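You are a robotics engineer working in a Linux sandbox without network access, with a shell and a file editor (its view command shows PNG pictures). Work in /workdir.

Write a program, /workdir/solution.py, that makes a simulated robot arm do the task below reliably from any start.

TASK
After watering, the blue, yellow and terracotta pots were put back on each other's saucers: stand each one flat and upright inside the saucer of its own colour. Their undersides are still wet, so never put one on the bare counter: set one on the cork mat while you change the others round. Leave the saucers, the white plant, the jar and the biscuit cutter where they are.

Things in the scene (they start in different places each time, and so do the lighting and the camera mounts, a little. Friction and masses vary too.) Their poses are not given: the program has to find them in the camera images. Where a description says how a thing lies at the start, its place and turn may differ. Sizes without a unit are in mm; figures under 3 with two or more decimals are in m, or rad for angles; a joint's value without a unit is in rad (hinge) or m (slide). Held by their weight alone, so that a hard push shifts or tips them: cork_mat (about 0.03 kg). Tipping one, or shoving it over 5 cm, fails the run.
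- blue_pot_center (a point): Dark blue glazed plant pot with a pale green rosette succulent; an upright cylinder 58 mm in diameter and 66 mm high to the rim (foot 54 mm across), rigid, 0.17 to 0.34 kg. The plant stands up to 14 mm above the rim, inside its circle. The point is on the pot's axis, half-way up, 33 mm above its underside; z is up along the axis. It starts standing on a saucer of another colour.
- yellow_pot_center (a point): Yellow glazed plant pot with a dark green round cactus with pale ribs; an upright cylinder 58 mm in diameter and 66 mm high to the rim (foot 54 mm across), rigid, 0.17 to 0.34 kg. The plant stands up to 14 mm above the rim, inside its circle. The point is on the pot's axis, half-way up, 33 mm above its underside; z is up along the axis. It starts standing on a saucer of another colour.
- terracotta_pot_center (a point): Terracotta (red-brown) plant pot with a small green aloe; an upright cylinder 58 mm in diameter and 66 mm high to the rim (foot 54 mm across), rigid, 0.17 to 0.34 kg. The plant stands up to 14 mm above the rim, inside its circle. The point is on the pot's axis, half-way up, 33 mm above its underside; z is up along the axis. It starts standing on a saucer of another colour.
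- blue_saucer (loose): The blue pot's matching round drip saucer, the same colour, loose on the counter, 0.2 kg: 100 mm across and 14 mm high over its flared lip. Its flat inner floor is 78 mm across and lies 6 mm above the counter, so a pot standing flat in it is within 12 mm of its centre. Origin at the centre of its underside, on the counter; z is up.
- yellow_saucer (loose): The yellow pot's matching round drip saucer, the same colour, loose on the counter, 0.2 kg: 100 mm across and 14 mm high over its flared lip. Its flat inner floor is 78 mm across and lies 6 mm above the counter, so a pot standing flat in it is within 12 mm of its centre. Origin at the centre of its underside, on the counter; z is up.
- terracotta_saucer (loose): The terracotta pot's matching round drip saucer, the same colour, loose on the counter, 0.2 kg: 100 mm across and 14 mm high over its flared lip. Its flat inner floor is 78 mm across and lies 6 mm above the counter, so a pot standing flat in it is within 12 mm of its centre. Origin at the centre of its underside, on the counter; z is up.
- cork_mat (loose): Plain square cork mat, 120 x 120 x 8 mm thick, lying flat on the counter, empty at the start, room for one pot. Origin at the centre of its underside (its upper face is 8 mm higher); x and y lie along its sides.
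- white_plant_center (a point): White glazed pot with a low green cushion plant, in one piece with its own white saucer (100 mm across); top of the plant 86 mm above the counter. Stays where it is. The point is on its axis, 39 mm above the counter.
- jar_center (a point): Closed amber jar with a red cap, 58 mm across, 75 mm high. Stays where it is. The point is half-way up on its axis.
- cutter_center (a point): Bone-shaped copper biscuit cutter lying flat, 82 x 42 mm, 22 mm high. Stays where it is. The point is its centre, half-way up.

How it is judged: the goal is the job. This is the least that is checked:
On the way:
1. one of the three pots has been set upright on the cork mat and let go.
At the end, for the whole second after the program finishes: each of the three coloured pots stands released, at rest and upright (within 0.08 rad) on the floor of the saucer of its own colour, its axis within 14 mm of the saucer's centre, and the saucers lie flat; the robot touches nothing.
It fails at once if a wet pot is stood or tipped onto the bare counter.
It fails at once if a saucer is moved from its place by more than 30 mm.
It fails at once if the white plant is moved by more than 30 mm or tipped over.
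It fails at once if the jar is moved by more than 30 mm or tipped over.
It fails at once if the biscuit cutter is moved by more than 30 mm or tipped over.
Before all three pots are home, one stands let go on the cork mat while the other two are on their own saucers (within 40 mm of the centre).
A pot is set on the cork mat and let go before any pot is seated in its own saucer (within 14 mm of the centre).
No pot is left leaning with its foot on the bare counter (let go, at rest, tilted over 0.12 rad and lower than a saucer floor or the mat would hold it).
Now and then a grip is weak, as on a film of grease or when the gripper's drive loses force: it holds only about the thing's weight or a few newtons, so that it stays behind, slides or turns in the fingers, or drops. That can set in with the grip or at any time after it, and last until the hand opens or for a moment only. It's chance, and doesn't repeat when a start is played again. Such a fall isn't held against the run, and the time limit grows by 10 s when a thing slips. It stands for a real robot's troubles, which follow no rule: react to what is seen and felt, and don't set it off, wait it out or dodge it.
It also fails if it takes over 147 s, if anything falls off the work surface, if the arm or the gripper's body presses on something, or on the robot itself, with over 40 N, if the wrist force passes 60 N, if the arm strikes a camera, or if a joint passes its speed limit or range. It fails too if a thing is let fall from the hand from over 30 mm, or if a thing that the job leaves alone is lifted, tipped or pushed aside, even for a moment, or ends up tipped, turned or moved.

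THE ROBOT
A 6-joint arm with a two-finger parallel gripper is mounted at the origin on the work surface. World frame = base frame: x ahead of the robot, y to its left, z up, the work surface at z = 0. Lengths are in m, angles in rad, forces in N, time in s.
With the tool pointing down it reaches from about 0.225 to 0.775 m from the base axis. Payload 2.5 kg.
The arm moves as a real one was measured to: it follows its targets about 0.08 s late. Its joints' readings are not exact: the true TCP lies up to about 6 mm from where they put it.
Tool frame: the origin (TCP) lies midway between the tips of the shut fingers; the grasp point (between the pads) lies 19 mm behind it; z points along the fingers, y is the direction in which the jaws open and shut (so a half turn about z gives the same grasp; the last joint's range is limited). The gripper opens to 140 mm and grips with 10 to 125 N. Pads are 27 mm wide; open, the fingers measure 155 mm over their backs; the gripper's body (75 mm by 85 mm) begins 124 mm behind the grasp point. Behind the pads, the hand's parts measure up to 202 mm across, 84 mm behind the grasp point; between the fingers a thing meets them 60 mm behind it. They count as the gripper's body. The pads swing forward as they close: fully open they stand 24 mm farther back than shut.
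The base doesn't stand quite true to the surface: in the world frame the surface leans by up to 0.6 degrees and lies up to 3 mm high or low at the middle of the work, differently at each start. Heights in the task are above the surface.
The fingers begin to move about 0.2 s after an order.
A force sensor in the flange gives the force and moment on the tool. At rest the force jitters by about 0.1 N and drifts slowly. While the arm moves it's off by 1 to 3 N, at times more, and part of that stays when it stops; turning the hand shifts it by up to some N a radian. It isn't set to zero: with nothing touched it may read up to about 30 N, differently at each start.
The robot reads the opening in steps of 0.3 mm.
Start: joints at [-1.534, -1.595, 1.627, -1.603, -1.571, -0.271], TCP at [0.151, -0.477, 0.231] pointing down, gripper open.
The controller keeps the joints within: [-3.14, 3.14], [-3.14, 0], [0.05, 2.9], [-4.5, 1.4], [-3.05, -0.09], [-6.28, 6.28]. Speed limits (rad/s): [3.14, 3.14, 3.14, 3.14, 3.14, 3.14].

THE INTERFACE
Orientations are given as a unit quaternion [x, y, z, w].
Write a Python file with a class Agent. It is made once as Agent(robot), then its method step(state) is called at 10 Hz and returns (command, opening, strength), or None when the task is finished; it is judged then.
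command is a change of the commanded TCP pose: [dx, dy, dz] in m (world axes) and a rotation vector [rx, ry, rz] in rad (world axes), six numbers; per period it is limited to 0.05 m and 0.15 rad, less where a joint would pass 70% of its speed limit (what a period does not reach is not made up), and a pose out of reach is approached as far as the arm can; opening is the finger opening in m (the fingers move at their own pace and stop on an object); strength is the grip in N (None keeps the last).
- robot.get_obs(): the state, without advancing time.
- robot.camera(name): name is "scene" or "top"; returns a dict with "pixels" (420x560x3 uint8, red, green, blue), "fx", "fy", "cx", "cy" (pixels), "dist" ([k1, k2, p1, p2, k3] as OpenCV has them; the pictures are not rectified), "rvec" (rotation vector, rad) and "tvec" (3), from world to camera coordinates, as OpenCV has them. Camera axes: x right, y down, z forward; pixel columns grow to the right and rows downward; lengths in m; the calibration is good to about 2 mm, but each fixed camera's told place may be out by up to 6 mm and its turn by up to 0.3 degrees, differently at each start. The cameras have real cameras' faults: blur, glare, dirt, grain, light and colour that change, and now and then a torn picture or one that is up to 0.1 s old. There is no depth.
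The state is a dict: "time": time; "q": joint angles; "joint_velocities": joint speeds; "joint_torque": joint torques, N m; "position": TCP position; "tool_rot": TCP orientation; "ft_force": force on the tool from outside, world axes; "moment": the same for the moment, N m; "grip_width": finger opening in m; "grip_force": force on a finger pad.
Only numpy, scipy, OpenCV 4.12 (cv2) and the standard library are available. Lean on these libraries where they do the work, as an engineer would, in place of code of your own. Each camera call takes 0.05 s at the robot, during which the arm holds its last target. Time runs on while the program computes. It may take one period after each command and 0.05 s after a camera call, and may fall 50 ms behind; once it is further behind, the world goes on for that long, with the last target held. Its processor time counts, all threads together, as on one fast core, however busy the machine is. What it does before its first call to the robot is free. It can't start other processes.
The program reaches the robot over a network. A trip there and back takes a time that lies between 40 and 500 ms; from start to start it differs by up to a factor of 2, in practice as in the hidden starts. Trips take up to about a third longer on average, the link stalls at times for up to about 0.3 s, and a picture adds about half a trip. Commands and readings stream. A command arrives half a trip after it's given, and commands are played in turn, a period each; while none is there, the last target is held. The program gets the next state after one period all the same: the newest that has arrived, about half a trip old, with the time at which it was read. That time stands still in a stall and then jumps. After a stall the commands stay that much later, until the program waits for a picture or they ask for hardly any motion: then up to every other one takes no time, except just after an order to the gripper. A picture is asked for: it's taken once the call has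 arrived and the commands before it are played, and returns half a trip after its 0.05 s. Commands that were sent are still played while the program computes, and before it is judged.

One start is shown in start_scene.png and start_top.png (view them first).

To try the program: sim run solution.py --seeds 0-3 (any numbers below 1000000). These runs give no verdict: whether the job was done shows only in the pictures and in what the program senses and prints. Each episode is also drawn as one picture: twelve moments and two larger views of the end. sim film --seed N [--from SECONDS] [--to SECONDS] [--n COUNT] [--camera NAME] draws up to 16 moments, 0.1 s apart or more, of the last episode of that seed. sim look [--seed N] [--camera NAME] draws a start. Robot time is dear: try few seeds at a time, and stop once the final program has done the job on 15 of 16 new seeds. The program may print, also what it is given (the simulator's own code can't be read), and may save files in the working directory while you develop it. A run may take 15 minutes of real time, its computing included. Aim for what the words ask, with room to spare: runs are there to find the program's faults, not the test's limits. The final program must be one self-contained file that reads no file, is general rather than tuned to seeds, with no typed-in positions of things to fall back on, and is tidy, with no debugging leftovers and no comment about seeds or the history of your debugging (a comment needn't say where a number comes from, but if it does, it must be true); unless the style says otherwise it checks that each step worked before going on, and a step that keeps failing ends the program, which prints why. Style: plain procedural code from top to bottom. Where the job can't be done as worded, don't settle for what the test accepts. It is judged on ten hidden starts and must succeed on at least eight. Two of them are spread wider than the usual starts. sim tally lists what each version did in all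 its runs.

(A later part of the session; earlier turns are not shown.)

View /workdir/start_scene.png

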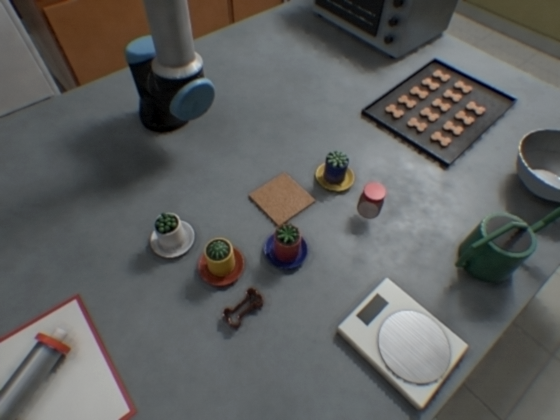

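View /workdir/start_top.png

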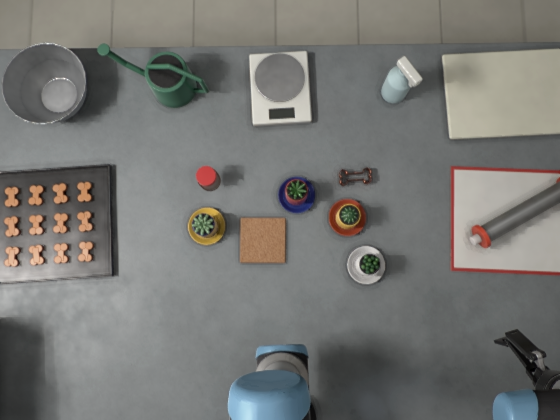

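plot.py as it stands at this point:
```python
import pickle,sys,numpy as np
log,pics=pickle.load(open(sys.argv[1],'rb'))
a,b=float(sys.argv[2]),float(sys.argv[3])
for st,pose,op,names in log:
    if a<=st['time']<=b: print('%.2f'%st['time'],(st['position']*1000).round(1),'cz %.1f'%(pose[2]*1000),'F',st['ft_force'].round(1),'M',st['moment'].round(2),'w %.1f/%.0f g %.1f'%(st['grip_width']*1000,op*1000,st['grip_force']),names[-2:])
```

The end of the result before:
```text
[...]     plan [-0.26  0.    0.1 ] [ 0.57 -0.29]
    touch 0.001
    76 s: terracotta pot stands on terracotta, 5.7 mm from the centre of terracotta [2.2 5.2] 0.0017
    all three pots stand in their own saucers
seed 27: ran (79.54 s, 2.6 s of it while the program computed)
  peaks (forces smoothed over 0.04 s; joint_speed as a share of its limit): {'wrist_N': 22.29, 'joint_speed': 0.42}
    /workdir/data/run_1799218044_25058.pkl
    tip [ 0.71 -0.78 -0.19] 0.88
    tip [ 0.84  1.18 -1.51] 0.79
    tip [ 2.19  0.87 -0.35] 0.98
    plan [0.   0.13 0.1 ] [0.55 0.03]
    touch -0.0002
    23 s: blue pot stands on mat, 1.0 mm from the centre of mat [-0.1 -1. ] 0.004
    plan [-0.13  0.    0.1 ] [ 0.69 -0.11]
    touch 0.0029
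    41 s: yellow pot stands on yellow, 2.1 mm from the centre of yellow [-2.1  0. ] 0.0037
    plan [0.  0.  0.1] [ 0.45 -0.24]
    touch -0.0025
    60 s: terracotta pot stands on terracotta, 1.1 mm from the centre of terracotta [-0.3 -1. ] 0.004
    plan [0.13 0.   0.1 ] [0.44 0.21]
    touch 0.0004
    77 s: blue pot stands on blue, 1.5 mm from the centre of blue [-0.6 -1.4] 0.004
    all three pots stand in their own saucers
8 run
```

```bash
cd /workdir; python3 plot.py data/run_1799217874_55543.pkl 60.3 70 | cut -c1-140; echo; python3 plot.py data/run_1799217874_40574.pkl 28.5 38 | cut -c1-140; echo;  python3 plot.py data/run_1799217873_5101.pkl 32.5 36 | cut -c1-140
```

```text
60.31 [587.1 -17.3  97.7] cz 82.4 F [-11.4  11.   -0.6] M [-0.23 -0.26  0.23] w 88.1/88 g 0.0 ['pick_up', 'descend']
60.41 [587.  -17.3  91.1] cz 75.9 F [-10.   10.3   0.6] M [-0.22 -0.25  0.21] w 88.1/88 g 0.0 ['pick_up', 'descend']
60.51 [587.  -17.3  84.6] cz 69.4 F [-10.9  10.7  -2.1] M [-0.27 -0.28  0.22] w 88.1/88 g 0.0 ['pick_up', 'descend']
60.61 [587.  -17.3  78.1] cz 62.9 F [-10.5  10.8  -1. ] M [-0.28 -0.27  0.22] w 88.1/88 g 0.0 ['pick_up', 'descend']
60.72 [587.  -17.3  71. ] cz 56.3 F [-10.5  11.3  -1.4] M [-0.26 -0.26  0.21] w 88.1/88 g 0.0 ['pick_up', 'descend']
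60.81 [587.  -17.3  65.1] cz 49.8 F [-10.3  11.5  -0.8] M [-0.23 -0.25  0.21] w 88.1/88 g 0.0 ['pick_up', 'descend']
60.92 [587.  -17.3  58. ] cz 43.9 F [-11.4   9.7  -0.5] M [-0.25 -0.28  0.24] w 88.1/88 g 0.0 ['pick_up', 'descend']
61.01 [587.  -17.3  52. ] cz 39.5 F [-11.   11.4  -0.7] M [-0.24 -0.27  0.23] w 88.1/88 g 0.0 ['pick_up', 'descend']
61.12 [587.  -17.3  45.4] cz 37.3 F [-10.7  10.6  -0.5] M [-0.22 -0.25  0.22] w 88.1/88 g 0.0 ['pick_up', 'descend']
61.22 [587.  -17.3  40.7] cz 36.8 F [-10.8  10.7  -0.7] M [-0.25 -0.29  0.24] w 88.1/88 g 0.0 ['pick_up', 'descend']
61.32 [586.9 -17.3  37.9] cz 36.8 F [-10.9  11.   -0.9] M [-0.24 -0.27  0.21] w 88.1/88 g 0.0 ['pick_up', 'descend']
61.41 [587.  -17.3  36.9] cz 36.8 F [-10.8  11.   -1.3] M [-0.26 -0.28  0.23] w 88.1/88 g 0.0 ['pick_up', 'descend']
61.52 [587.  -17.3  36.8] cz 36.8 F [-11.4  10.8  -1.2] M [-0.25 -0.27  0.23] w 88.1/88 g 0.0 ['pick_up', 'descend']
61.62 [587.  -17.3  36.8] cz 36.8 F [-11.   10.6  -1.4] M [-0.26 -0.27  0.23] w 88.1/0 g 0.0 ['pick_up', 'set_fingers']
61.72 [587.  -17.3  36.8] cz 36.8 F [-11.2  10.9  -1.2] M [-0.25 -0.27  0.22] w 88.1/0 g 0.0 ['pick_up', 'set_fingers']
61.81 [587.  -17.3  36.8] cz 36.8 F [-11.   10.7  -1.3] M [-0.25 -0.28  0.23] w 88.1/0 g 0.0 ['pick_up', 'set_fingers']
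61.91 [587.  -17.3  36.8] cz 36.8 F [-11.2  10.7  -1.2] M [-0.25 -0.28  0.23] w 80.1/0 g 0.0 ['pick_up', 'set_fingers']
62.02 [587.2 -17.2  36.9] cz 36.8 F [-11.4  11.4  -1.8] M [-0.04 -0.24  0.23] w 57.5/0 g 12.3 ['pick_up', 'set_fingers']
62.12 [587.2 -17.3  36.9] cz 36.8 F [-11.   11.3   0.2] M [-0.1  -0.38  0.24] w 57.5/0 g 12.6 ['pick_up', 'hold']
62.21 [587.1 -17.3  36.9] cz 36.8 F [-11.3  10.6  -1.1] M [-0.32 -0.24  0.21] w 57.0/0 g 12.2 ['pick_up', 'hold']
62.32 [587.  -17.3  36.8] cz 37.5 F [-11.7  10.8  -0.4] M [-0.27 -0.21  0.25] w 57.0/0 g 13.0 ['pick_up', 'move_vertically']
62.41 [587.  -17.3  36.8] cz 40.5 F [-11.4  10.5  -1. ] M [-0.28 -0.27  0.25] w 57.0/0 g 13.0 ['pick_up', 'move_vertically']
62.52 [586.9 -17.3  37.3] cz 46.4 F [-10.9  10.7  -3.1] M [-0.27 -0.33  0.24] w 57.0/0 g 12.7 ['pick_up', 'move_vertically']
62.62 [586.8 -17.3  39.7] cz 54.5 F [-10.6  11.2  -3. ] M [-0.22 -0.32  0.22] w 57.0/0 g 12.2 ['pick_up', 'move_vertically']
62.71 [586.8 -17.2  44.3] cz 63.4 F [-11.4  11.9  -3.9] M [-0.22 -0.33  0.23] w 56.7/0 g 12.2 ['pick_up', 'move_vertically']
62.77 [586.8 -17.2  48.3] cz 72.2 F [-10.8  11.7  -3.1] M [-0.21 -0.34  0.23] w 56.7/0 g 12.2 ['pick_up', 'move_vertically']
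62.77 [586.8 -17.2  48.3] cz 81.1 F [-10.8  11.7  -3.1] M [-0.21 -0.34  0.23] w 56.7/0 g 12.2 ['pick_up', 'move_vertically']
63.02 [587.2 -17.3  63.4] cz 89.2 F [-10.7  11.   -3.2] M [-0.22 -0.44  0.24] w 56.4/0 g 12.2 ['pick_up', 'move_vertically']
63.12 [586.7 -17.2  64.9] cz 95.1 F [-11.7  10.7  -4. ] M [-0.15 -0.36  0.25] w 56.4/0 g 12.2 ['pick_up', 'move_vertically']
63.21 [586.8 -17.2  72. ] cz 98.1 F [-11.7  10.7  -6. ] M [-0.24 -0.24  0.24] w 56.2/0 g 13.8 ['pick_up', 'move_vertically']
63.31 [586.9 -17.3  80.7] cz 98.8 F [-12.   11.4  -4. ] M [-0.28 -0.29  0.23] w 56.2/0 g 13.6 ['pick_up', 'move_vertically']
63.41 [586.9 -17.3  88.6] cz 98.8 F [-11.9  10.1  -3.8] M [-0.24 -0.29  0.27] w 56.2/0 g 13.6 ['pick_up', 'settle']
63.52 [587.  -17.3  94.8] cz 98.8 F [-11.6  10.8  -3.5] M [-0.26 -0.28  0.23] w 56.2/0 g 13.6 ['pick_up', 'settle']
63.61 [587.  -17.3  97.6] cz 98.8 F [-11.3  10.8  -3.7] M [-0.25 -0.27  0.24] w 56.2/0 g 13.6 ['pick_up', 'settle']
63.71 [586.9 -17.3  98.5] cz 98.8 F [-11.5  10.4  -4.2] M [-0.26 -0.28  0.24] w 56.2/0 g 13.6 ['pick_up', 'hold']
63.82 [586.9 -17.2  98.5] cz 98.8 F [-11.4  10.5  -4.6] M [-0.26 -0.27  0.25] w 56.2/0 g 13.6 ['pick_up', 'hold']
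63.91 [586.8 -17.2  98.6] cz 98.8 F [-11.4  10.4  -4.4] M [-0.27 -0.29  0.24] w 56.2/0 g 13.6 ['move_pot', 'carry']
64.02 [586.8 -17.3  98.5] cz 98.8 F [-11.4  10.4  -4.4] M [-0.26 -0.29  0.25] w 56.2/0 g 13.6 ['move_pot', 'carry']
64.11 [586.8 -17.   98.5] cz 98.8 F [-10.9   9.8  -4.1] M [-0.32 -0.28  0.23] w 56.2/0 g 13.6 ['move_pot', 'carry']
64.22 [586.6 -14.7  98.5] cz 98.8 F [-11.9   9.3  -3.6] M [-0.41 -0.31  0.25] w 56.2/0 g 13.6 ['move_pot', 'carry']
64.31 [585.9  -8.4  98.5] cz 98.8 F [-10.6   9.3  -4.4] M [-0.49 -0.33  0.24] w 56.2/0 g 13.6 ['move_pot', 'carry']
64.39 [584.9   1.8  98.5] cz 98.8 F [-10.9   8.5  -4. ] M [-0.46 -0.27  0.24] w 56.2/0 g 13.6 ['move_pot', 'carry']
64.50 [583.3  20.1  98.5] cz 98.8 F [-12.1   9.2  -5.2] M [-0.33 -0.27  0.24] w 56.2/0 g 13.6 ['move_pot', 'carry']
64.61 [581.8  40.9  98.6] cz 98.8 F [-11.2  10.9  -6. ] M [-0.23 -0.24  0.23] w 56.2/0 g 13.6 ['move_pot', 'carry']
64.72 [580.9  62.1  98.5] cz 98.8 F [-12.   11.1  -4. ] M [-0.23 -0.23  0.22] w 56.2/0 g 13.6 ['move_pot', 'carry']
64.82 [580.9  81.6  98.5] cz 98.8 F [-10.7  11.4  -4.1] M [-0.23 -0.22  0.2 ] w 56.2/0 g 13.6 ['move_pot', 'carry']
64.91 [581.8  99.4  98.5] cz 98.8 F [-11.3   9.6  -2.4] M [-0.21 -0.23  0.23] w 56.2/0 g 13.6 ['move_pot', 'carry']
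65.02 [584.3 120.4  98.6] cz 98.8 F [-12.4   9.6  -3.6] M [-0.2  -0.21  0.21] w 56.2/0 g 13.6 ['move_pot', 'carry']
65.11 [587.7 137.9  98.6] cz 98.8 F [-12.5   9.8  -3.9] M [-0.24 -0.21  0.22] w 56.2/0 g 13.6 ['move_pot', 'carry']
65.21 [593.1 156.6  98.6] cz 98.8 F [-12.3  10.5  -4.6] M [-0.22 -0.21  0.22] w 56.2/0 g 13.6 ['move_pot', 'carry']
65.32 [600.9 176.2  98.6] cz 98.8 F [-12.    9.1  -4.3] M [-0.17 -0.19  0.24] w 56.2/0 g 13.6 ['move_pot', 'carry']
65.41 [609.3 191.9  98.6] cz 98.8 F [-11.    9.5  -5.3] M [-0.2  -0.19  0.21] w 56.2/0 g 13.6 ['move_pot', 'carry']
65.50 [619.  206.8  98.6] cz 98.8 F [-12.1  10.7  -2.3] M [-0.13 -0.26  0.25] w 56.2/0 g 13.6 ['move_pot', 'carry']
65.62 [631.6 222.5  98.5] cz 98.8 F [-11.   11.8  -3.3] M [-0.12 -0.35  0.25] w 56.2/0 g 13.6 ['move_pot', 'carry']
65.71 [639.5 230.9  98.4] cz 98.8 F [-10.7  12.   -3.3] M [-0.09 -0.44  0.24] w 56.2/0 g 13.6 ['carry', 'settle']
65.81 [644.3 235.7  98.4] cz 98.8 F [-10.7  11.3  -4. ] M [-0.13 -0.41  0.23] w 56.2/0 g 13.6 ['carry', 'settle']
65.91 [645.8 237.1  98.3] cz 98.8 F [-10.4  11.2  -4.6] M [-0.22 -0.32  0.22] w 56.2/0 g 13.6 ['carry', 'settle']
66.01 [646.  237.3  98.4] cz 98.5 F [-10.7  10.6  -4.3] M [-0.24 -0.27  0.23] w 56.2/0 g 13.6 ['set_down', 'descend']
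66.11 [646.  237.3  98.4] cz 97.4 F [-10.6  10.8  -4.3] M [-0.25 -0.27  0.23] w 56.2/0 g 13.6 ['set_down', 'descend']
66.22 [646.  237.2  98.4] cz 95.1 F [-10.9  10.9  -4.3] M [-0.25 -0.27  0.23] w 56.2/0 g 13.6 ['set_down', 'descend']
66.31 [646.1 237.2  98.1] cz 91.9 F [-11.1  11.   -3.8] M [-0.24 -0.26  0.22] w 56.2/0 g 13.6 ['set_down', 'descend']
66.41 [646.1 237.2  96.9] cz 88.5 F [-11.7  11.2  -3.6] M [-0.23 -0.27  0.25] w 56.2/0 g 13.6 ['set_down', 'descend']
66.51 [646.1 237.2  94.7] cz 85.0 F [-11.9  10.1  -3.5] M [-0.22 -0.28  0.27] w 56.2/0 g 13.6 ['set_down', 'descend']
66.62 [646.1 237.2  91.3] cz 81.6 F [-11.4  10.9  -3.8] M [-0.23 -0.26  0.24] w 56.2/0 g 13.6 ['set_down', 'descend']
66.72 [646.  237.2  87.9] cz 78.2 F [-11.1  10.9  -4.2] M [-0.23 -0.26  0.23] w 56.2/0 g 13.6 ['set_down', 'descend']
66.82 [646.  237.2  84.4] cz 74.7 F [-11.4  10.7  -4.3] M [-0.26 -0.28  0.23] w 56.2/0 g 13.6 ['set_down', 'descend']
66.91 [646.  237.2  81.3] cz 71.3 F [-12.   10.2  -4. ] M [-0.23 -0.28  0.26] w 56.2/0 g 13.6 ['set_down', 'descend']
67.02 [646.  237.2  77.6] cz 67.9 F [-10.9  10.2  -4.1] M [-0.23 -0.25  0.21] w 56.2/0 g 13.6 ['set_down', 'descend']
67.11 [646.  237.2  74.4] cz 64.4 F [-10.9  10.5  -2.9] M [-0.21 -0.25  0.23] w 56.2/0 g 13.6 ['set_down', 'descend']
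67.22 [646.  237.2  70.7] cz 61.0 F [-11.2  10.2  -3.8] M [-0.22 -0.26  0.23] w 56.2/0 g 13.6 ['set_down', 'descend']
67.31 [646.1 237.2  67.6] cz 67.6 F [-12.    7.4  11.4] M [-1.41  0.31  0.23] w 56.2/0 g 14.8 ['set_down', 'descend']
67.41 [647.2 237.3  66.6] cz 67.7 F [-18.    8.2  29.6] M [-1.22  2.11  0.25] w 56.2/0 g 16.1 ['set_down', 'move_vertically']
67.52 [647.5 237.1  65.5] cz 68.0 F [-11.3   8.8  11.8] M [-1.04 -0.26  0.25] w 56.2/0 g 16.6 ['set_down', 'move_vertically']
67.61 [646.2 237.2  66.9] cz 68.6 F [-10.8  11.5  -3.9] M [-0.21 -0.18  0.22] w 56.2/0 g 15.6 ['set_down', 'move_vertically']
67.72 [646.1 237.2  67.5] cz 69.2 F [-10.7  11.1  -4.2] M [-0.26 -0.27  0.22] w 56.2/0 g 15.6 ['set_down', 'move_vertically']
67.82 [646.  237.2  67.7] cz 69.5 F [-10.6  10.7  -4.4] M [-0.26 -0.27  0.22] w 56.2/0 g 15.6 ['set_down', 'move_vertically']
67.92 [646.  237.2  68.3] cz 69.6 F [-10.8  11.4  -3.7] M [-0.24 -0.26  0.22] w 56.2/0 g 15.6 ['set_down', 'move_vertically']
68.01 [646.  237.2  68.8] cz 69.6 F [-10.8  11.3  -3.7] M [-0.24 -0.26  0.22] w 56.2/0 g 15.6 ['set_down', 'settle']
68.11 [646.  237.2  69.1] cz 69.5 F [-10.8  10.7  -3.6] M [-0.23 -0.26  0.22] w 56.2/0 g 15.6 ['set_down', 'descend']
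68.21 [646.  237.2  69.3] cz 69.3 F [-10.9  10.9  -3.7] M [-0.23 -0.26  0.22] w 56.2/0 g 15.6 ['set_down', 'descend']
68.31 [646.  237.2  69.2] cz 68.9 F [-10.9  11.   -3.7] M [-0.24 -0.26  0.22] w 56.2/0 g 15.6 ['set_down', 'descend']
68.42 [646.  237.2  69.2] cz 68.4 F [-10.7  10.9  -3.6] M [-0.24 -0.26  0.22] w 56.2/0 g 15.6 ['set_down', 'descend']
68.52 [646.  237.2  69. ] cz 67.8 F [-10.7  11.1  -3.9] M [-0.24 -0.26  0.22] w 56.2/0 g 15.6 ['set_down', 'descend']
68.61 [646.  237.2  68.6] cz 67.2 F [-10.6  10.7  -3.4] M [-0.24 -0.27  0.22] w 56.2/0 g 15.6 ['set_down', 'descend']
68.71 [646.  237.2  68. ] cz 66.6 F [-10.7  11.1  -3.7] M [-0.24 -0.25  0.21] w 56.2/0 g 15.6 ['set_down', 'descend']
68.81 [646.  237.2  67.5] cz 66.0 F [-11.4  10.7  -4.2] M [-0.24 -0.28  0.23] w 56.2/0 g 15.6 ['set_down', 'descend']
68.91 [646.  237.2  66.8] cz 65.4 F [-11.   10.9  -4. ] M [-0.23 -0.27  0.23] w 56.2/0 g 15.6 ['set_down', 'descend']
69.01 [646.  237.3  66.3] cz 64.8 F [-10.6  10.5  -3.5] M [-0.22 -0.26  0.23] w 56.2/0 g 15.6 ['set_down', 'descend']
69.11 [646.1 237.3  65.9] cz 65.9 F [-11.8  10.4   1.3] M [-0.24  0.23  0.22] w 56.2/0 g 15.9 ['set_down', 'descend']
69.21 [646.3 237.3  65.8] cz 65.9 F [-13.   10.1   5.5] M [-0.34  0.66  0.22] w 56.2/0 g 16.2 ['set_down', 'hold']
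69.31 [646.4 237.3  65.7] cz 65.9 F [-12.7  10.6   4.5] M [-0.29  0.39  0.23] w 56.2/0 g 16.1 ['set_down', 'hold']
69.41 [646.2 237.3  65.9] cz 65.9 F [-10.3  10.9  -2.4] M [-0.07 -0.43  0.23] w 56.2/88 g 15.7 ['move_pot', 'set_fingers']
69.51 [646.2 237.3  65.9] cz 65.9 F [-10.3  10.8  -2.1] M [-0.03 -0.47  0.22] w 56.2/88 g 15.7 ['move_pot', 'set_fingers']
69.61 [646.3 237.3  65.9] cz 65.9 F [-10.2  10.7  -2. ] M [-0.04 -0.47  0.22] w 56.2/88 g 15.7 ['move_pot', 'set_fingers']
69.72 [646.3 237.3  65.9] cz 65.9 F [-10.4  10.8  -2.1] M [-0.04 -0.47  0.22] w 56.2/88 g 15.7 ['move_pot', 'set_fingers']
69.81 [646.2 237.2  65.9] cz 65.9 F [-11.   10.1  -1.4] M [-0.25 -0.26  0.23] w 72.3/88 g 0.0 ['move_pot', 'set_fingers']
69.90 [646.2 237.2  65.9] cz 67.3 F [-11.   10.5  -1.4] M [-0.24 -0.27  0.24] w 87.8/88 g 0.0 ['step_aside', 'move_vertically']
69.98 [646.2 237.2  65.9] cz 73.1 F [-11.   10.2  -1.4] M [-0.24 -0.27  0.24] w 88.1/88 g 0.0 ['step_aside', 'move_vertically']

28.53 [444.  192.2  35.4] cz 35.0 F [-30.2  16.2  -2.7] M [-0.11 -0.22  0.44] w 88.1/88 g 0.0 ['pick_up', 'descend']
28.63 [444.1 192.2  35. ] cz 35.0 F [-30.4  17.   -2.3] M [-0.12 -0.22  0.43] w 88.1/88 g 0.0 ['pick_up', 'descend']
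28.73 [444.1 192.2  35. ] cz 35.0 F [-30.2  16.9  -2.4] M [-0.12 -0.22  0.43] w 88.1/0 g 0.0 ['pick_up', 'set_fingers']
28.83 [444.1 192.2  35. ] cz 35.0 F [-30.3  16.7  -2.4] M [-0.12 -0.22  0.43] w 88.1/0 g 0.0 ['pick_up', 'set_fingers']
28.93 [444.1 192.3  35. ] cz 35.0 F [-30.4  17.   -2.5] M [-0.12 -0.23  0.44] w 88.1/0 g 0.0 ['pick_up', 'set_fingers']
29.02 [444.1 192.2  35. ] cz 35.0 F [-30.4  16.8  -2.5] M [-0.12 -0.24  0.43] w 87.0/0 g 0.0 ['pick_up', 'set_fingers']
29.13 [444.1 192.3  35. ] cz 35.0 F [-31.1  17.8  -1.9] M [-0.28 -0.45  0.42] w 61.4/0 g 1.3 ['pick_up', 'set_fingers']
29.23 [444.4 192.2  35.3] cz 35.0 F [-30.5  16.3   1.4] M [-0.36 -0.15  0.42] w 57.3/0 g 11.8 ['pick_up', 'set_fingers']
29.33 [444.4 192.2  35.3] cz 35.0 F [-28.6  15.5  -1.7] M [-0.62 -0.83  0.37] w 57.3/0 g 12.0 ['pick_up', 'hold']
29.44 [444.3 192.2  35.2] cz 35.0 F [-29.3  16.7  -1.5] M [-0.26 -0.5   0.44] w 57.0/0 g 12.7 ['pick_up', 'hold']
29.54 [444.3 192.2  35.2] cz 35.8 F [-29.2  16.6  -1.4] M [-0.26 -0.49  0.43] w 57.0/0 g 12.7 ['pick_up', 'move_vertically']
29.62 [444.3 192.2  35.2] cz 38.8 F [-29.5  16.8  -1.3] M [-0.26 -0.49  0.44] w 57.0/0 g 12.7 ['pick_up', 'move_vertically']
29.73 [444.1 192.2  35.4] cz 44.9 F [-29.2  16.8  -3.6] M [-0.27 -0.45  0.42] w 57.0/0 g 12.5 ['pick_up', 'move_vertically']
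29.84 [444.  192.1  37.3] cz 53.3 F [-29.9  17.   -4.7] M [-0.3  -0.42  0.43] w 57.0/0 g 12.2 ['pick_up', 'move_vertically']
29.94 [444.  192.2  41.8] cz 62.5 F [-30.8  16.1  -4. ] M [-0.29 -0.41  0.44] w 57.0/0 g 12.2 ['pick_up', 'move_vertically']
30.04 [444.  192.2  49. ] cz 71.6 F [-30.   16.1  -3.2] M [-0.24 -0.34  0.44] w 56.7/0 g 12.2 ['pick_up', 'move_vertically']
30.13 [444.1 192.2  57. ] cz 80.7 F [-30.   16.3  -4.1] M [-0.12 -0.22  0.43] w 56.7/0 g 12.2 ['pick_up', 'move_vertically']
30.22 [444.  192.3  64.6] cz 89.1 F [-31.1  16.9  -3.8] M [ 0.01 -0.1   0.43] w 56.4/0 g 12.1 ['pick_up', 'move_vertically']
30.33 [443.9 192.2  75.1] cz 95.2 F [-30.4  17.5  -5.9] M [-0.14 -0.24  0.44] w 56.2/0 g 13.9 ['pick_up', 'move_vertically']
30.43 [444.  192.2  83.3] cz 98.3 F [-30.6  16.9  -5.4] M [-0.13 -0.26  0.45] w 56.2/0 g 13.9 ['pick_up', 'move_vertically']
30.53 [444.  192.2  91.4] cz 99.0 F [-30.7  16.8  -6.3] M [-0.13 -0.26  0.43] w 56.2/0 g 13.9 ['pick_up', 'move_vertically']
30.64 [444.  192.2  96.5] cz 99.0 F [-30.7  16.5  -5.8] M [-0.12 -0.23  0.42] w 56.2/0 g 13.9 ['pick_up', 'settle']
30.74 [444.  192.2  98.4] cz 99.0 F [-30.1  16.3  -5. ] M [-0.1  -0.22  0.44] w 56.2/0 g 13.9 ['pick_up', 'settle']
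30.82 [444.  192.2  98.8] cz 99.0 F [-30.5  16.4  -5. ] M [-0.1  -0.24  0.44] w 56.2/0 g 13.9 ['pick_up', 'hold']
30.93 [443.9 192.2  98.8] cz 99.0 F [-30.4  16.4  -5. ] M [-0.1  -0.23  0.43] w 56.2/0 g 13.9 ['pick_up', 'hold']
31.03 [443.9 192.2  98.8] cz 99.0 F [-30.4  16.5  -4.6] M [-0.1  -0.23  0.44] w 56.2/0 g 13.9 ['move_pot', 'carry']
31.12 [443.9 192.2  98.8] cz 99.0 F [-30.4  16.5  -4.8] M [-0.11 -0.22  0.43] w 56.2/0 g 13.9 ['move_pot', 'carry']
31.23 [443.5 191.6  98.8] cz 99.0 F [-30.   16.5  -5.7] M [-0.11 -0.25  0.43] w 56.2/0 g 13.9 ['move_pot', 'carry']
31.32 [441.6 188.8  98.7] cz 99.0 F [-30.1  17.2  -5.7] M [-0.05 -0.29  0.44] w 56.2/0 g 13.9 ['move_pot', 'carry']
31.43 [436.2 180.4  98.8] cz 99.0 F [-30.1  17.2  -5.2] M [-0.08 -0.28  0.44] w 56.2/0 g 13.9 ['move_pot', 'carry']
31.54 [427.3 166.3  98.8] cz 99.0 F [-29.4  17.2  -6.5] M [-0.11 -0.27  0.47] w 56.2/0 g 13.9 ['move_pot', 'carry']
31.62 [420.  154.2  98.8] cz 99.0 F [-29.1  17.   -5.8] M [-0.09 -0.27  0.49] w 56.2/0 g 13.9 ['move_pot', 'carry']
31.73 [408.7 134.1  98.9] cz 99.0 F [-29.   16.4  -7.2] M [-0.15 -0.24  0.53] w 56.2/0 g 13.9 ['move_pot', 'carry']
31.82 [400.4 117.8  98.9] cz 99.0 F [-29.5  18.7  -5.2] M [-0.15 -0.22  0.57] w 56.2/0 g 13.9 ['move_pot', 'carry']
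31.93 [391.3  98.3  98.9] cz 99.0 F [-29.9  15.6  -5.9] M [-0.16 -0.22  0.64] w 56.2/0 g 13.9 ['move_pot', 'carry']
32.03 [383.8  79.9  98.9] cz 99.0 F [-30.   18.5  -5.4] M [-0.17 -0.22  0.68] w 56.2/0 g 13.9 ['move_pot', 'carry']
32.12 [377.8  62.7  98.9] cz 99.0 F [-28.6  20.1  -4.6] M [-0.14 -0.19  0.72] w 56.2/0 g 13.9 ['move_pot', 'carry']
32.23 [372.1  41.9  98.9] cz 99.0 F [-29.2  19.2  -7.3] M [-0.17 -0.21  0.76] w 56.2/0 g 13.9 ['move_pot', 'carry']
32.33 [368.3  22.5  98.9] cz 99.0 F [-28.   18.2  -5.3] M [-0.16 -0.2   0.8 ] w 56.2/0 g 13.9 ['move_pot', 'carry']
32.43 [366.3   2.8  98.9] cz 99.0 F [-28.5  18.8  -6.3] M [-0.15 -0.19  0.86] w 56.2/0 g 13.9 ['move_pot', 'carry']
32.53 [366.1 -17.1  98.8] cz 99.0 F [-30.   18.2  -5.8] M [-0.16 -0.17  0.93] w 56.2/0 g 13.9 ['move_pot', 'carry']
32.63 [368.2 -36.8  98.9] cz 99.0 F [-29.4  18.   -5.1] M [-0.18 -0.17  0.97] w 56.2/0 g 13.9 ['move_pot', 'carry']
32.73 [372.2 -54.4  98.9] cz 99.0 F [-27.3  19.9  -4.9] M [-0.19 -0.12  0.97] w 56.2/0 g 13.9 ['move_pot', 'carry']
32.84 [380.3 -76.1  98.9] cz 99.0 F [-26.8  15.3  -5.1] M [-0.17 -0.14  1.01] w 56.2/0 g 13.9 ['move_pot', 'carry']
32.94 [389.8 -93.5  98.9] cz 99.0 F [-26.8  16.3  -5.9] M [-0.18 -0.13  1.03] w 56.2/0 g 13.9 ['move_pot', 'carry']
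33.03 [ 400.4 -108.4   99. ] cz 99.0 F [-27.6  17.9  -4.9] M [-0.18 -0.12  1.06] w 56.2/0 g 13.9 ['move_pot', 'carry']
33.14 [ 414.7 -124.3   99. ] cz 99.0 F [-27.4  15.3  -6.9] M [-0.19 -0.12  1.03] w 56.2/0 g 13.9 ['move_pot', 'carry']
33.23 [ 428.2 -136.6   99. ] cz 99.0 F [-27.4  16.   -5.5] M [-0.19 -0.11  1.05] w 56.2/0 g 13.9 ['move_pot', 'carry']
33.33 [ 444.  -148.6   98.9] cz 99.0 F [-26.5  17.2  -5.9] M [-0.18 -0.11  1.07] w 56.2/0 g 13.9 ['move_pot', 'carry']
33.43 [ 460.7 -159.4   99. ] cz 99.0 F [-25.8  17.7  -5.1] M [-0.19 -0.12  1.08] w 56.2/0 g 13.9 ['move_pot', 'carry']
33.53 [ 478.1 -169.2   98.9] cz 99.0 F [-25.1  18.1  -4.8] M [-0.17 -0.12  1.07] w 56.2/0 g 13.9 ['move_pot', 'carry']
33.63 [ 496.  -177.9   98.9] cz 99.0 F [-28.   18.8  -5.6] M [-0.17 -0.12  1.08] w 56.2/0 g 13.9 ['move_pot', 'carry']
33.73 [ 514.3 -185.7   98.9] cz 99.0 F [-26.   19.1  -6.3] M [-0.19 -0.11  1.08] w 56.2/0 g 13.9 ['move_pot', 'carry']
33.83 [ 532.9 -192.7   98.9] cz 99.0 F [-25.8  16.9  -6.6] M [-0.2  -0.1   1.06] w 56.2/0 g 13.9 ['move_pot', 'carry']
33.92 [ 550.2 -198.6   98.8] cz 99.0 F [-25.6  18.9  -5.2] M [-0.19 -0.11  1.06] w 56.2/0 g 13.9 ['move_pot', 'carry']
34.03 [ 570.2 -204.6   98.9] cz 99.0 F [-26.   17.8  -4.5] M [-0.16 -0.14  1.07] w 56.2/0 g 13.9 ['move_pot', 'carry']
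34.13 [ 585.7 -208.8   98.7] cz 99.0 F [-26.1  17.8  -6. ] M [-0.18 -0.17  1.08] w 56.2/0 g 13.9 ['move_pot', 'carry']
34.23 [ 595.2 -211.2   98.6] cz 99.0 F [-25.1  18.1  -6.3] M [-0.22 -0.23  1.08] w 56.2/0 g 13.9 ['carry', 'settle']
34.33 [ 600.3 -212.5   98.6] cz 99.0 F [-26.7  17.8  -5.6] M [-0.19 -0.18  1.1 ] w 56.2/0 g 13.9 ['carry', 'settle']
34.43 [ 601.4 -212.7   98.6] cz 98.7 F [-26.2  17.8  -5.5] M [-0.17 -0.15  1.09] w 56.2/0 g 13.9 ['set_down', 'descend']
34.52 [ 601.4 -212.7   98.6] cz 97.6 F [-26.1  18.   -5.6] M [-0.16 -0.13  1.09] w 56.2/0 g 13.9 ['set_down', 'descend']
34.63 [ 601.5 -212.8   98.6] cz 95.3 F [-26.4  17.8  -5.6] M [-0.16 -0.13  1.09] w 56.2/0 g 13.9 ['set_down', 'descend']
34.73 [ 601.5 -212.8   97.9] cz 92.2 F [-26.7  17.8  -5.4] M [-0.16 -0.13  1.1 ] w 56.2/0 g 13.9 ['set_down', 'descend']
34.83 [ 601.5 -212.8   96.3] cz 88.7 F [-26.2  17.4  -4.4] M [-0.15 -0.13  1.08] w 56.2/0 g 13.9 ['set_down', 'descend']
34.93 [ 601.5 -212.8   93.7] cz 85.3 F [-25.5  16.7  -5.1] M [-0.14 -0.13  1.04] w 56.2/0 g 13.9 ['set_down', 'descend']
35.03 [ 601.5 -212.8   90.4] cz 81.8 F [-25.4  17.4  -5.5] M [-0.15 -0.13  1.07] w 56.2/0 g 13.9 ['set_down', 'descend']
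35.13 [ 601.4 -212.8   87. ] cz 78.4 F [-26.1  17.5  -5. ] M [-0.15 -0.13  1.09] w 56.2/0 g 13.9 ['set_down', 'descend']
35.23 [ 601.5 -212.7   83.5] cz 75.0 F [-26.   16.9  -5.1] M [-0.14 -0.13  1.08] w 56.2/0 g 13.9 ['set_down', 'descend']
35.33 [ 601.4 -212.8   80.1] cz 71.5 F [-25.5  17.3  -5.3] M [-0.15 -0.13  1.07] w 56.2/0 g 13.9 ['set_down', 'descend']
35.43 [ 601.4 -212.8   76.6] cz 68.1 F [-26.4  17.6  -5.8] M [-0.18 -0.12  1.08] w 56.2/0 g 13.9 ['set_down', 'descend']
35.53 [ 601.4 -212.8   73.2] cz 64.7 F [-25.7  18.   -5. ] M [-0.15 -0.12  1.07] w 56.2/0 g 13.9 ['set_down', 'descend']
35.63 [ 601.9 -213.1   70.8] cz 70.8 F [-31.1  19.2  17.6] M [0.53 1.47 1.1 ] w 56.2/0 g 15.4 ['set_down', 'descend']
35.73 [ 602.8 -213.7   69.4] cz 70.9 F [-33.2  20.8  33.3] M [1.07 2.28 1.08] w 56.2/0 g 17.4 ['set_down', 'move_vertically']
35.83 [ 602.6 -213.5   69.7] cz 71.2 F [-24.8  16.1  -2.5] M [-0.39 -0.32  1.08] w 56.2/0 g 15.4 ['set_down', 'move_vertically']
35.93 [ 601.6 -212.8   70.6] cz 71.8 F [-25.8  16.8  -5.6] M [-0.2  -0.17  1.06] w 56.2/0 g 15.2 ['set_down', 'move_vertically']
36.04 [ 601.5 -212.8   70.8] cz 72.4 F [-25.6  17.3  -6.6] M [-0.19 -0.11  1.05] w 56.2/0 g 15.2 ['set_down', 'move_vertically']
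36.13 [ 601.4 -212.7   71.2] cz 72.7 F [-24.9  16.7  -6.3] M [-0.18 -0.11  1.04] w 56.2/0 g 15.2 ['set_down', 'move_vertically']
36.23 [ 601.4 -212.8   71.8] cz 72.8 F [-25.6  16.6  -6.3] M [-0.18 -0.11  1.05] w 56.2/0 g 15.2 ['set_down', 'move_vertically']
36.33 [ 601.4 -212.7   72.2] cz 72.8 F [-25.6  17.2  -6.1] M [-0.18 -0.12  1.06] w 56.2/0 g 15.2 ['set_down', 'settle']
36.43 [ 601.4 -212.8   72.4] cz 72.8 F [-25.8  17.   -5.8] M [-0.16 -0.12  1.07] w 56.2/0 g 15.2 ['set_down', 'descend']
36.54 [ 601.5 -212.7   72.5] cz 72.6 F [-25.7  17.1  -5.7] M [-0.17 -0.12  1.06] w 56.2/0 g 15.2 ['set_down', 'descend']
36.63 [ 601.4 -212.8   72.5] cz 72.2 F [-25.8  17.5  -5.7] M [-0.17 -0.11  1.07] w 56.2/0 g 15.2 ['set_down', 'descend']
36.73 [ 601.5 -212.8   72.4] cz 71.6 F [-25.6  17.3  -5.6] M [-0.16 -0.12  1.06] w 56.2/0 g 15.2 ['set_down', 'descend']
36.83 [ 601.4 -212.8   72.1] cz 71.0 F [-25.8  17.   -6. ] M [-0.18 -0.12  1.06] w 56.2/0 g 15.2 ['set_down', 'descend']
36.93 [ 601.4 -212.7   71.6] cz 70.4 F [-25.3  16.5  -6.1] M [-0.17 -0.11  1.04] w 56.2/0 g 15.2 ['set_down', 'descend']
37.02 [ 601.4 -212.7   71.1] cz 69.8 F [-25.3  16.8  -5.9] M [-0.16 -0.12  1.05] w 56.2/0 g 15.2 ['set_down', 'descend']
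37.13 [ 601.4 -212.7   70.5] cz 69.2 F [-25.9  16.8  -5.2] M [-0.14 -0.13  1.07] w 56.2/0 g 15.2 ['set_down', 'descend']
37.23 [ 601.4 -212.8   69.9] cz 68.6 F [-26.3  17.3  -4.2] M [-0.13 -0.08  1.07] w 56.2/0 g 15.3 ['set_down', 'descend']
37.24 [ 601.5 -212.8   69.9] cz 68.1 F [-26.1  17.6  -3.8] M [-0.09  0.02  1.06] w 56.2/0 g 15.4 ['set_down', 'descend']
37.43 [ 601.7 -212.9   69.6] cz 69.6 F [-27.5  18.5   2.7] M [0.15 0.48 1.06] w 56.2/0 g 15.8 ['set_down', 'descend']
37.52 [ 601.7 -212.9   69.6] cz 69.6 F [-27.7  19.    4.3] M [0.27 0.65 1.06] w 56.2/0 g 15.9 ['set_down', 'hold']
37.62 [ 601.9 -213.    69.5] cz 69.6 F [-29.7  19.9  10.3] M [0.57 1.21 1.05] w 56.2/0 g 16.3 ['set_down', 'hold']
37.73 [ 602.  -213.1   69.5] cz 69.6 F [-29.5  19.8   9.7] M [0.49 1.1  1.06] w 56.2/88 g 16.3 ['move_pot', 'set_fingers']
37.83 [ 601.7 -212.9   69.7] cz 69.6 F [-25.3  17.3  -3. ] M [-0.31 -0.27  1.07] w 56.2/88 g 15.4 ['move_pot', 'set_fingers']
37.93 [ 601.7 -213.    69.7] cz 69.6 F [-25.1  17.   -2.2] M [-0.35 -0.34  1.07] w 56.2/88 g 15.5 ['move_pot', 'set_fingers']

32.52 [ 666.6 -194.6   62.2] cz 41.5 F [ -6.5 -18.4 -31. ] M [-0.96  1.08 -0.47] w 88.1/88 g 0.0 ['pick_up', 'descend']
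32.63 [ 666.6 -194.7   55. ] cz 37.0 F [ -6.3 -20.  -31.5] M [-0.99  1.09 -0.48] w 88.1/88 g 0.0 ['pick_up', 'descend']
32.73 [ 666.6 -194.6   48.8] cz 34.7 F [ -7.1 -18.3 -31.3] M [-0.95  1.09 -0.45] w 88.1/88 g 0.0 ['pick_up', 'descend']
32.83 [ 666.6 -194.6   42.1] cz 34.2 F [ -6.5 -18.7 -31.8] M [-0.99  1.1  -0.47] w 88.1/88 g 0.0 ['pick_up', 'descend']
32.93 [ 666.6 -194.6   37.6] cz 34.2 F [ -5.5 -19.2 -32.3] M [-0.98  1.08 -0.48] w 88.1/88 g 0.0 ['pick_up', 'descend']
33.02 [ 666.5 -194.6   35.2] cz 34.2 F [ -6.3 -20.2 -32.5] M [-1.    1.1  -0.49] w 88.1/88 g 0.0 ['pick_up', 'descend']
33.13 [ 666.6 -194.6   34.2] cz 34.2 F [ -6.3 -19.7 -31.7] M [-1.    1.08 -0.5 ] w 88.1/88 g 0.0 ['pick_up', 'descend']
33.23 [ 666.6 -194.6   34.2] cz 34.2 F [ -6.1 -19.7 -31.6] M [-1.    1.08 -0.49] w 88.1/0 g 0.0 ['pick_up', 'set_fingers']
33.33 [ 666.6 -194.6   34.2] cz 34.2 F [ -6.2 -19.5 -31.5] M [-0.99  1.08 -0.49] w 88.1/0 g 0.0 ['pick_up', 'set_fingers']
33.43 [ 666.6 -194.7   34.2] cz 34.2 F [ -6.4 -19.8 -31.7] M [-0.99  1.09 -0.49] w 88.1/0 g 0.0 ['pick_up', 'set_fingers']
33.53 [ 666.6 -194.6   34.2] cz 34.2 F [ -6.2 -19.5 -31.5] M [-0.99  1.08 -0.49] w 88.1/0 g 0.0 ['pick_up', 'set_fingers']
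33.62 [ 666.6 -194.6   34.2] cz 34.2 F [ -6.  -19.7 -31.7] M [-1.    1.07 -0.5 ] w 76.2/0 g 0.0 ['pick_up', 'set_fingers']
33.73 [ 666.8 -194.7   34.4] cz 34.2 F [ -5.7 -17.8 -30.8] M [-0.68  0.97 -0.46] w 57.3/0 g 12.6 ['pick_up', 'set_fingers']
33.83 [ 666.8 -194.7   34.4] cz 34.2 F [ -6.2 -18.5 -29.8] M [-0.97  1.05 -0.46] w 57.3/0 g 12.7 ['pick_up', 'hold']
33.93 [ 666.7 -194.7   34.3] cz 34.2 F [ -6.5 -18.9 -31.1] M [-1.03  1.15 -0.48] w 57.0/0 g 12.8 ['pick_up', 'hold']
34.03 [ 666.7 -194.7   34.3] cz 35.0 F [ -6.5 -18.7 -30.7] M [-1.03  1.15 -0.47] w 57.0/0 g 12.8 ['pick_up', 'move_vertically']
34.13 [ 666.7 -194.7   34.3] cz 38.1 F [ -6.4 -18.4 -30.8] M [-1.03  1.15 -0.47] w 57.0/0 g 12.8 ['pick_up', 'move_vertically']
34.23 [ 666.7 -194.7   34.4] cz 44.4 F [ -6.3 -19.  -32.4] M [-1.1   1.08 -0.46] w 57.0/0 g 12.6 ['pick_up', 'move_vertically']
34.33 [ 666.5 -194.6   35. ] cz 53.1 F [ -6.3 -19.2 -34.1] M [-1.09  1.11 -0.47] w 57.0/0 g 12.4 ['pick_up', 'move_vertically']
34.43 [ 666.4 -194.6   37.9] cz 62.5 F [ -5.7 -18.8 -33.8] M [-1.08  1.1  -0.46] w 57.0/0 g 12.2 ['pick_up', 'move_vertically']
34.53 [ 666.4 -194.6   43.9] cz 72.0 F [ -5.9 -18.5 -34.1] M [-1.05  1.1  -0.47] w 56.7/0 g 12.2 ['pick_up', 'move_vertically']
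34.63 [ 666.5 -194.6   52.2] cz 81.4 F [ -5.5 -19.1 -34.4] M [-1.    1.11 -0.5 ] w 56.7/0 g 12.2 ['pick_up', 'move_vertically']
34.73 [ 666.6 -194.6   61.6] cz 90.9 F [ -6.1 -18.9 -33.7] M [-0.89  1.06 -0.48] w 56.4/0 g 12.2 ['pick_up', 'move_vertically']
34.83 [ 666.6 -194.6   70.3] cz 100.4 F [ -6.2 -19.4 -33.7] M [-0.92  1.07 -0.49] w 55.6/0 g 12.1 ['pick_up', 'move_vertically']
34.93 [ 666.6 -194.6   80.5] cz 109.8 F [ -6.2 -19.4 -34.4] M [-1.01  1.11 -0.48] w 34.2/0 g 11.7 ['pick_up', 'move_vertically']
35.02 [ 666.7 -194.7   89.3] cz 119.3 F [ -4.8 -17.2 -31.8] M [-0.99  1.09 -0.49] w 5.3/0 g 0.0 ['pick_up', 'move_vertically']
35.13 [ 666.6 -194.7   99.5] cz 127.9 F [ -6.6 -19.6 -32.2] M [-1.    1.11 -0.47] w 0.0/0 g 0.0 ['pick_up', 'move_vertically']
35.23 [ 666.6 -194.7  109. ] cz 134.2 F [ -6.2 -20.2 -32.3] M [-1.    1.12 -0.47] w 0.0/0 g 0.0 ['pick_up', 'move_vertically']
35.33 [ 666.7 -194.7  118.4] cz 137.4 F [ -5.4 -19.3 -33.3] M [-1.    1.12 -0.47] w 0.0/0 g 0.0 ['pick_up', 'move_vertically']
35.43 [ 666.7 -194.7  127. ] cz 138.2 F [ -6.8 -18.2 -32.9] M [-1.01  1.13 -0.47] w 0.0/0 g 0.0 ['pick_up', 'move_vertically']
35.53 [ 666.7 -194.7  133.5] cz 138.2 F [ -6.  -18.5 -31.8] M [-0.99  1.11 -0.46] w 0.0/0 g 0.0 ['pick_up', 'settle']
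35.63 [ 666.7 -194.7  137. ] cz 138.2 F [ -6.4 -19.4 -31.5] M [-1.    1.11 -0.49] w 0.0/0 g 0.0 ['pick_up', 'settle']
35.73 [ 666.7 -194.7  138.1] cz 138.2 F [ -6.6 -19.  -32.2] M [-0.98  1.13 -0.45] w 0.0/0 g 0.0 ['pick_up', 'hold']
35.83 [ 666.6 -194.6  138.2] cz 138.2 F [ -6.3 -18.6 -32.9] M [-0.99  1.12 -0.47] w 0.0/0 g 0.0 ['pick_up', 'hold']
35.93 [ 666.6 -194.6  138.2] cz 138.2 F [ -6.5 -18.7 -32.8] M [-1.    1.12 -0.46] w 0.0/88 g 0.0 ['move_pot', 'set_fingers']
```

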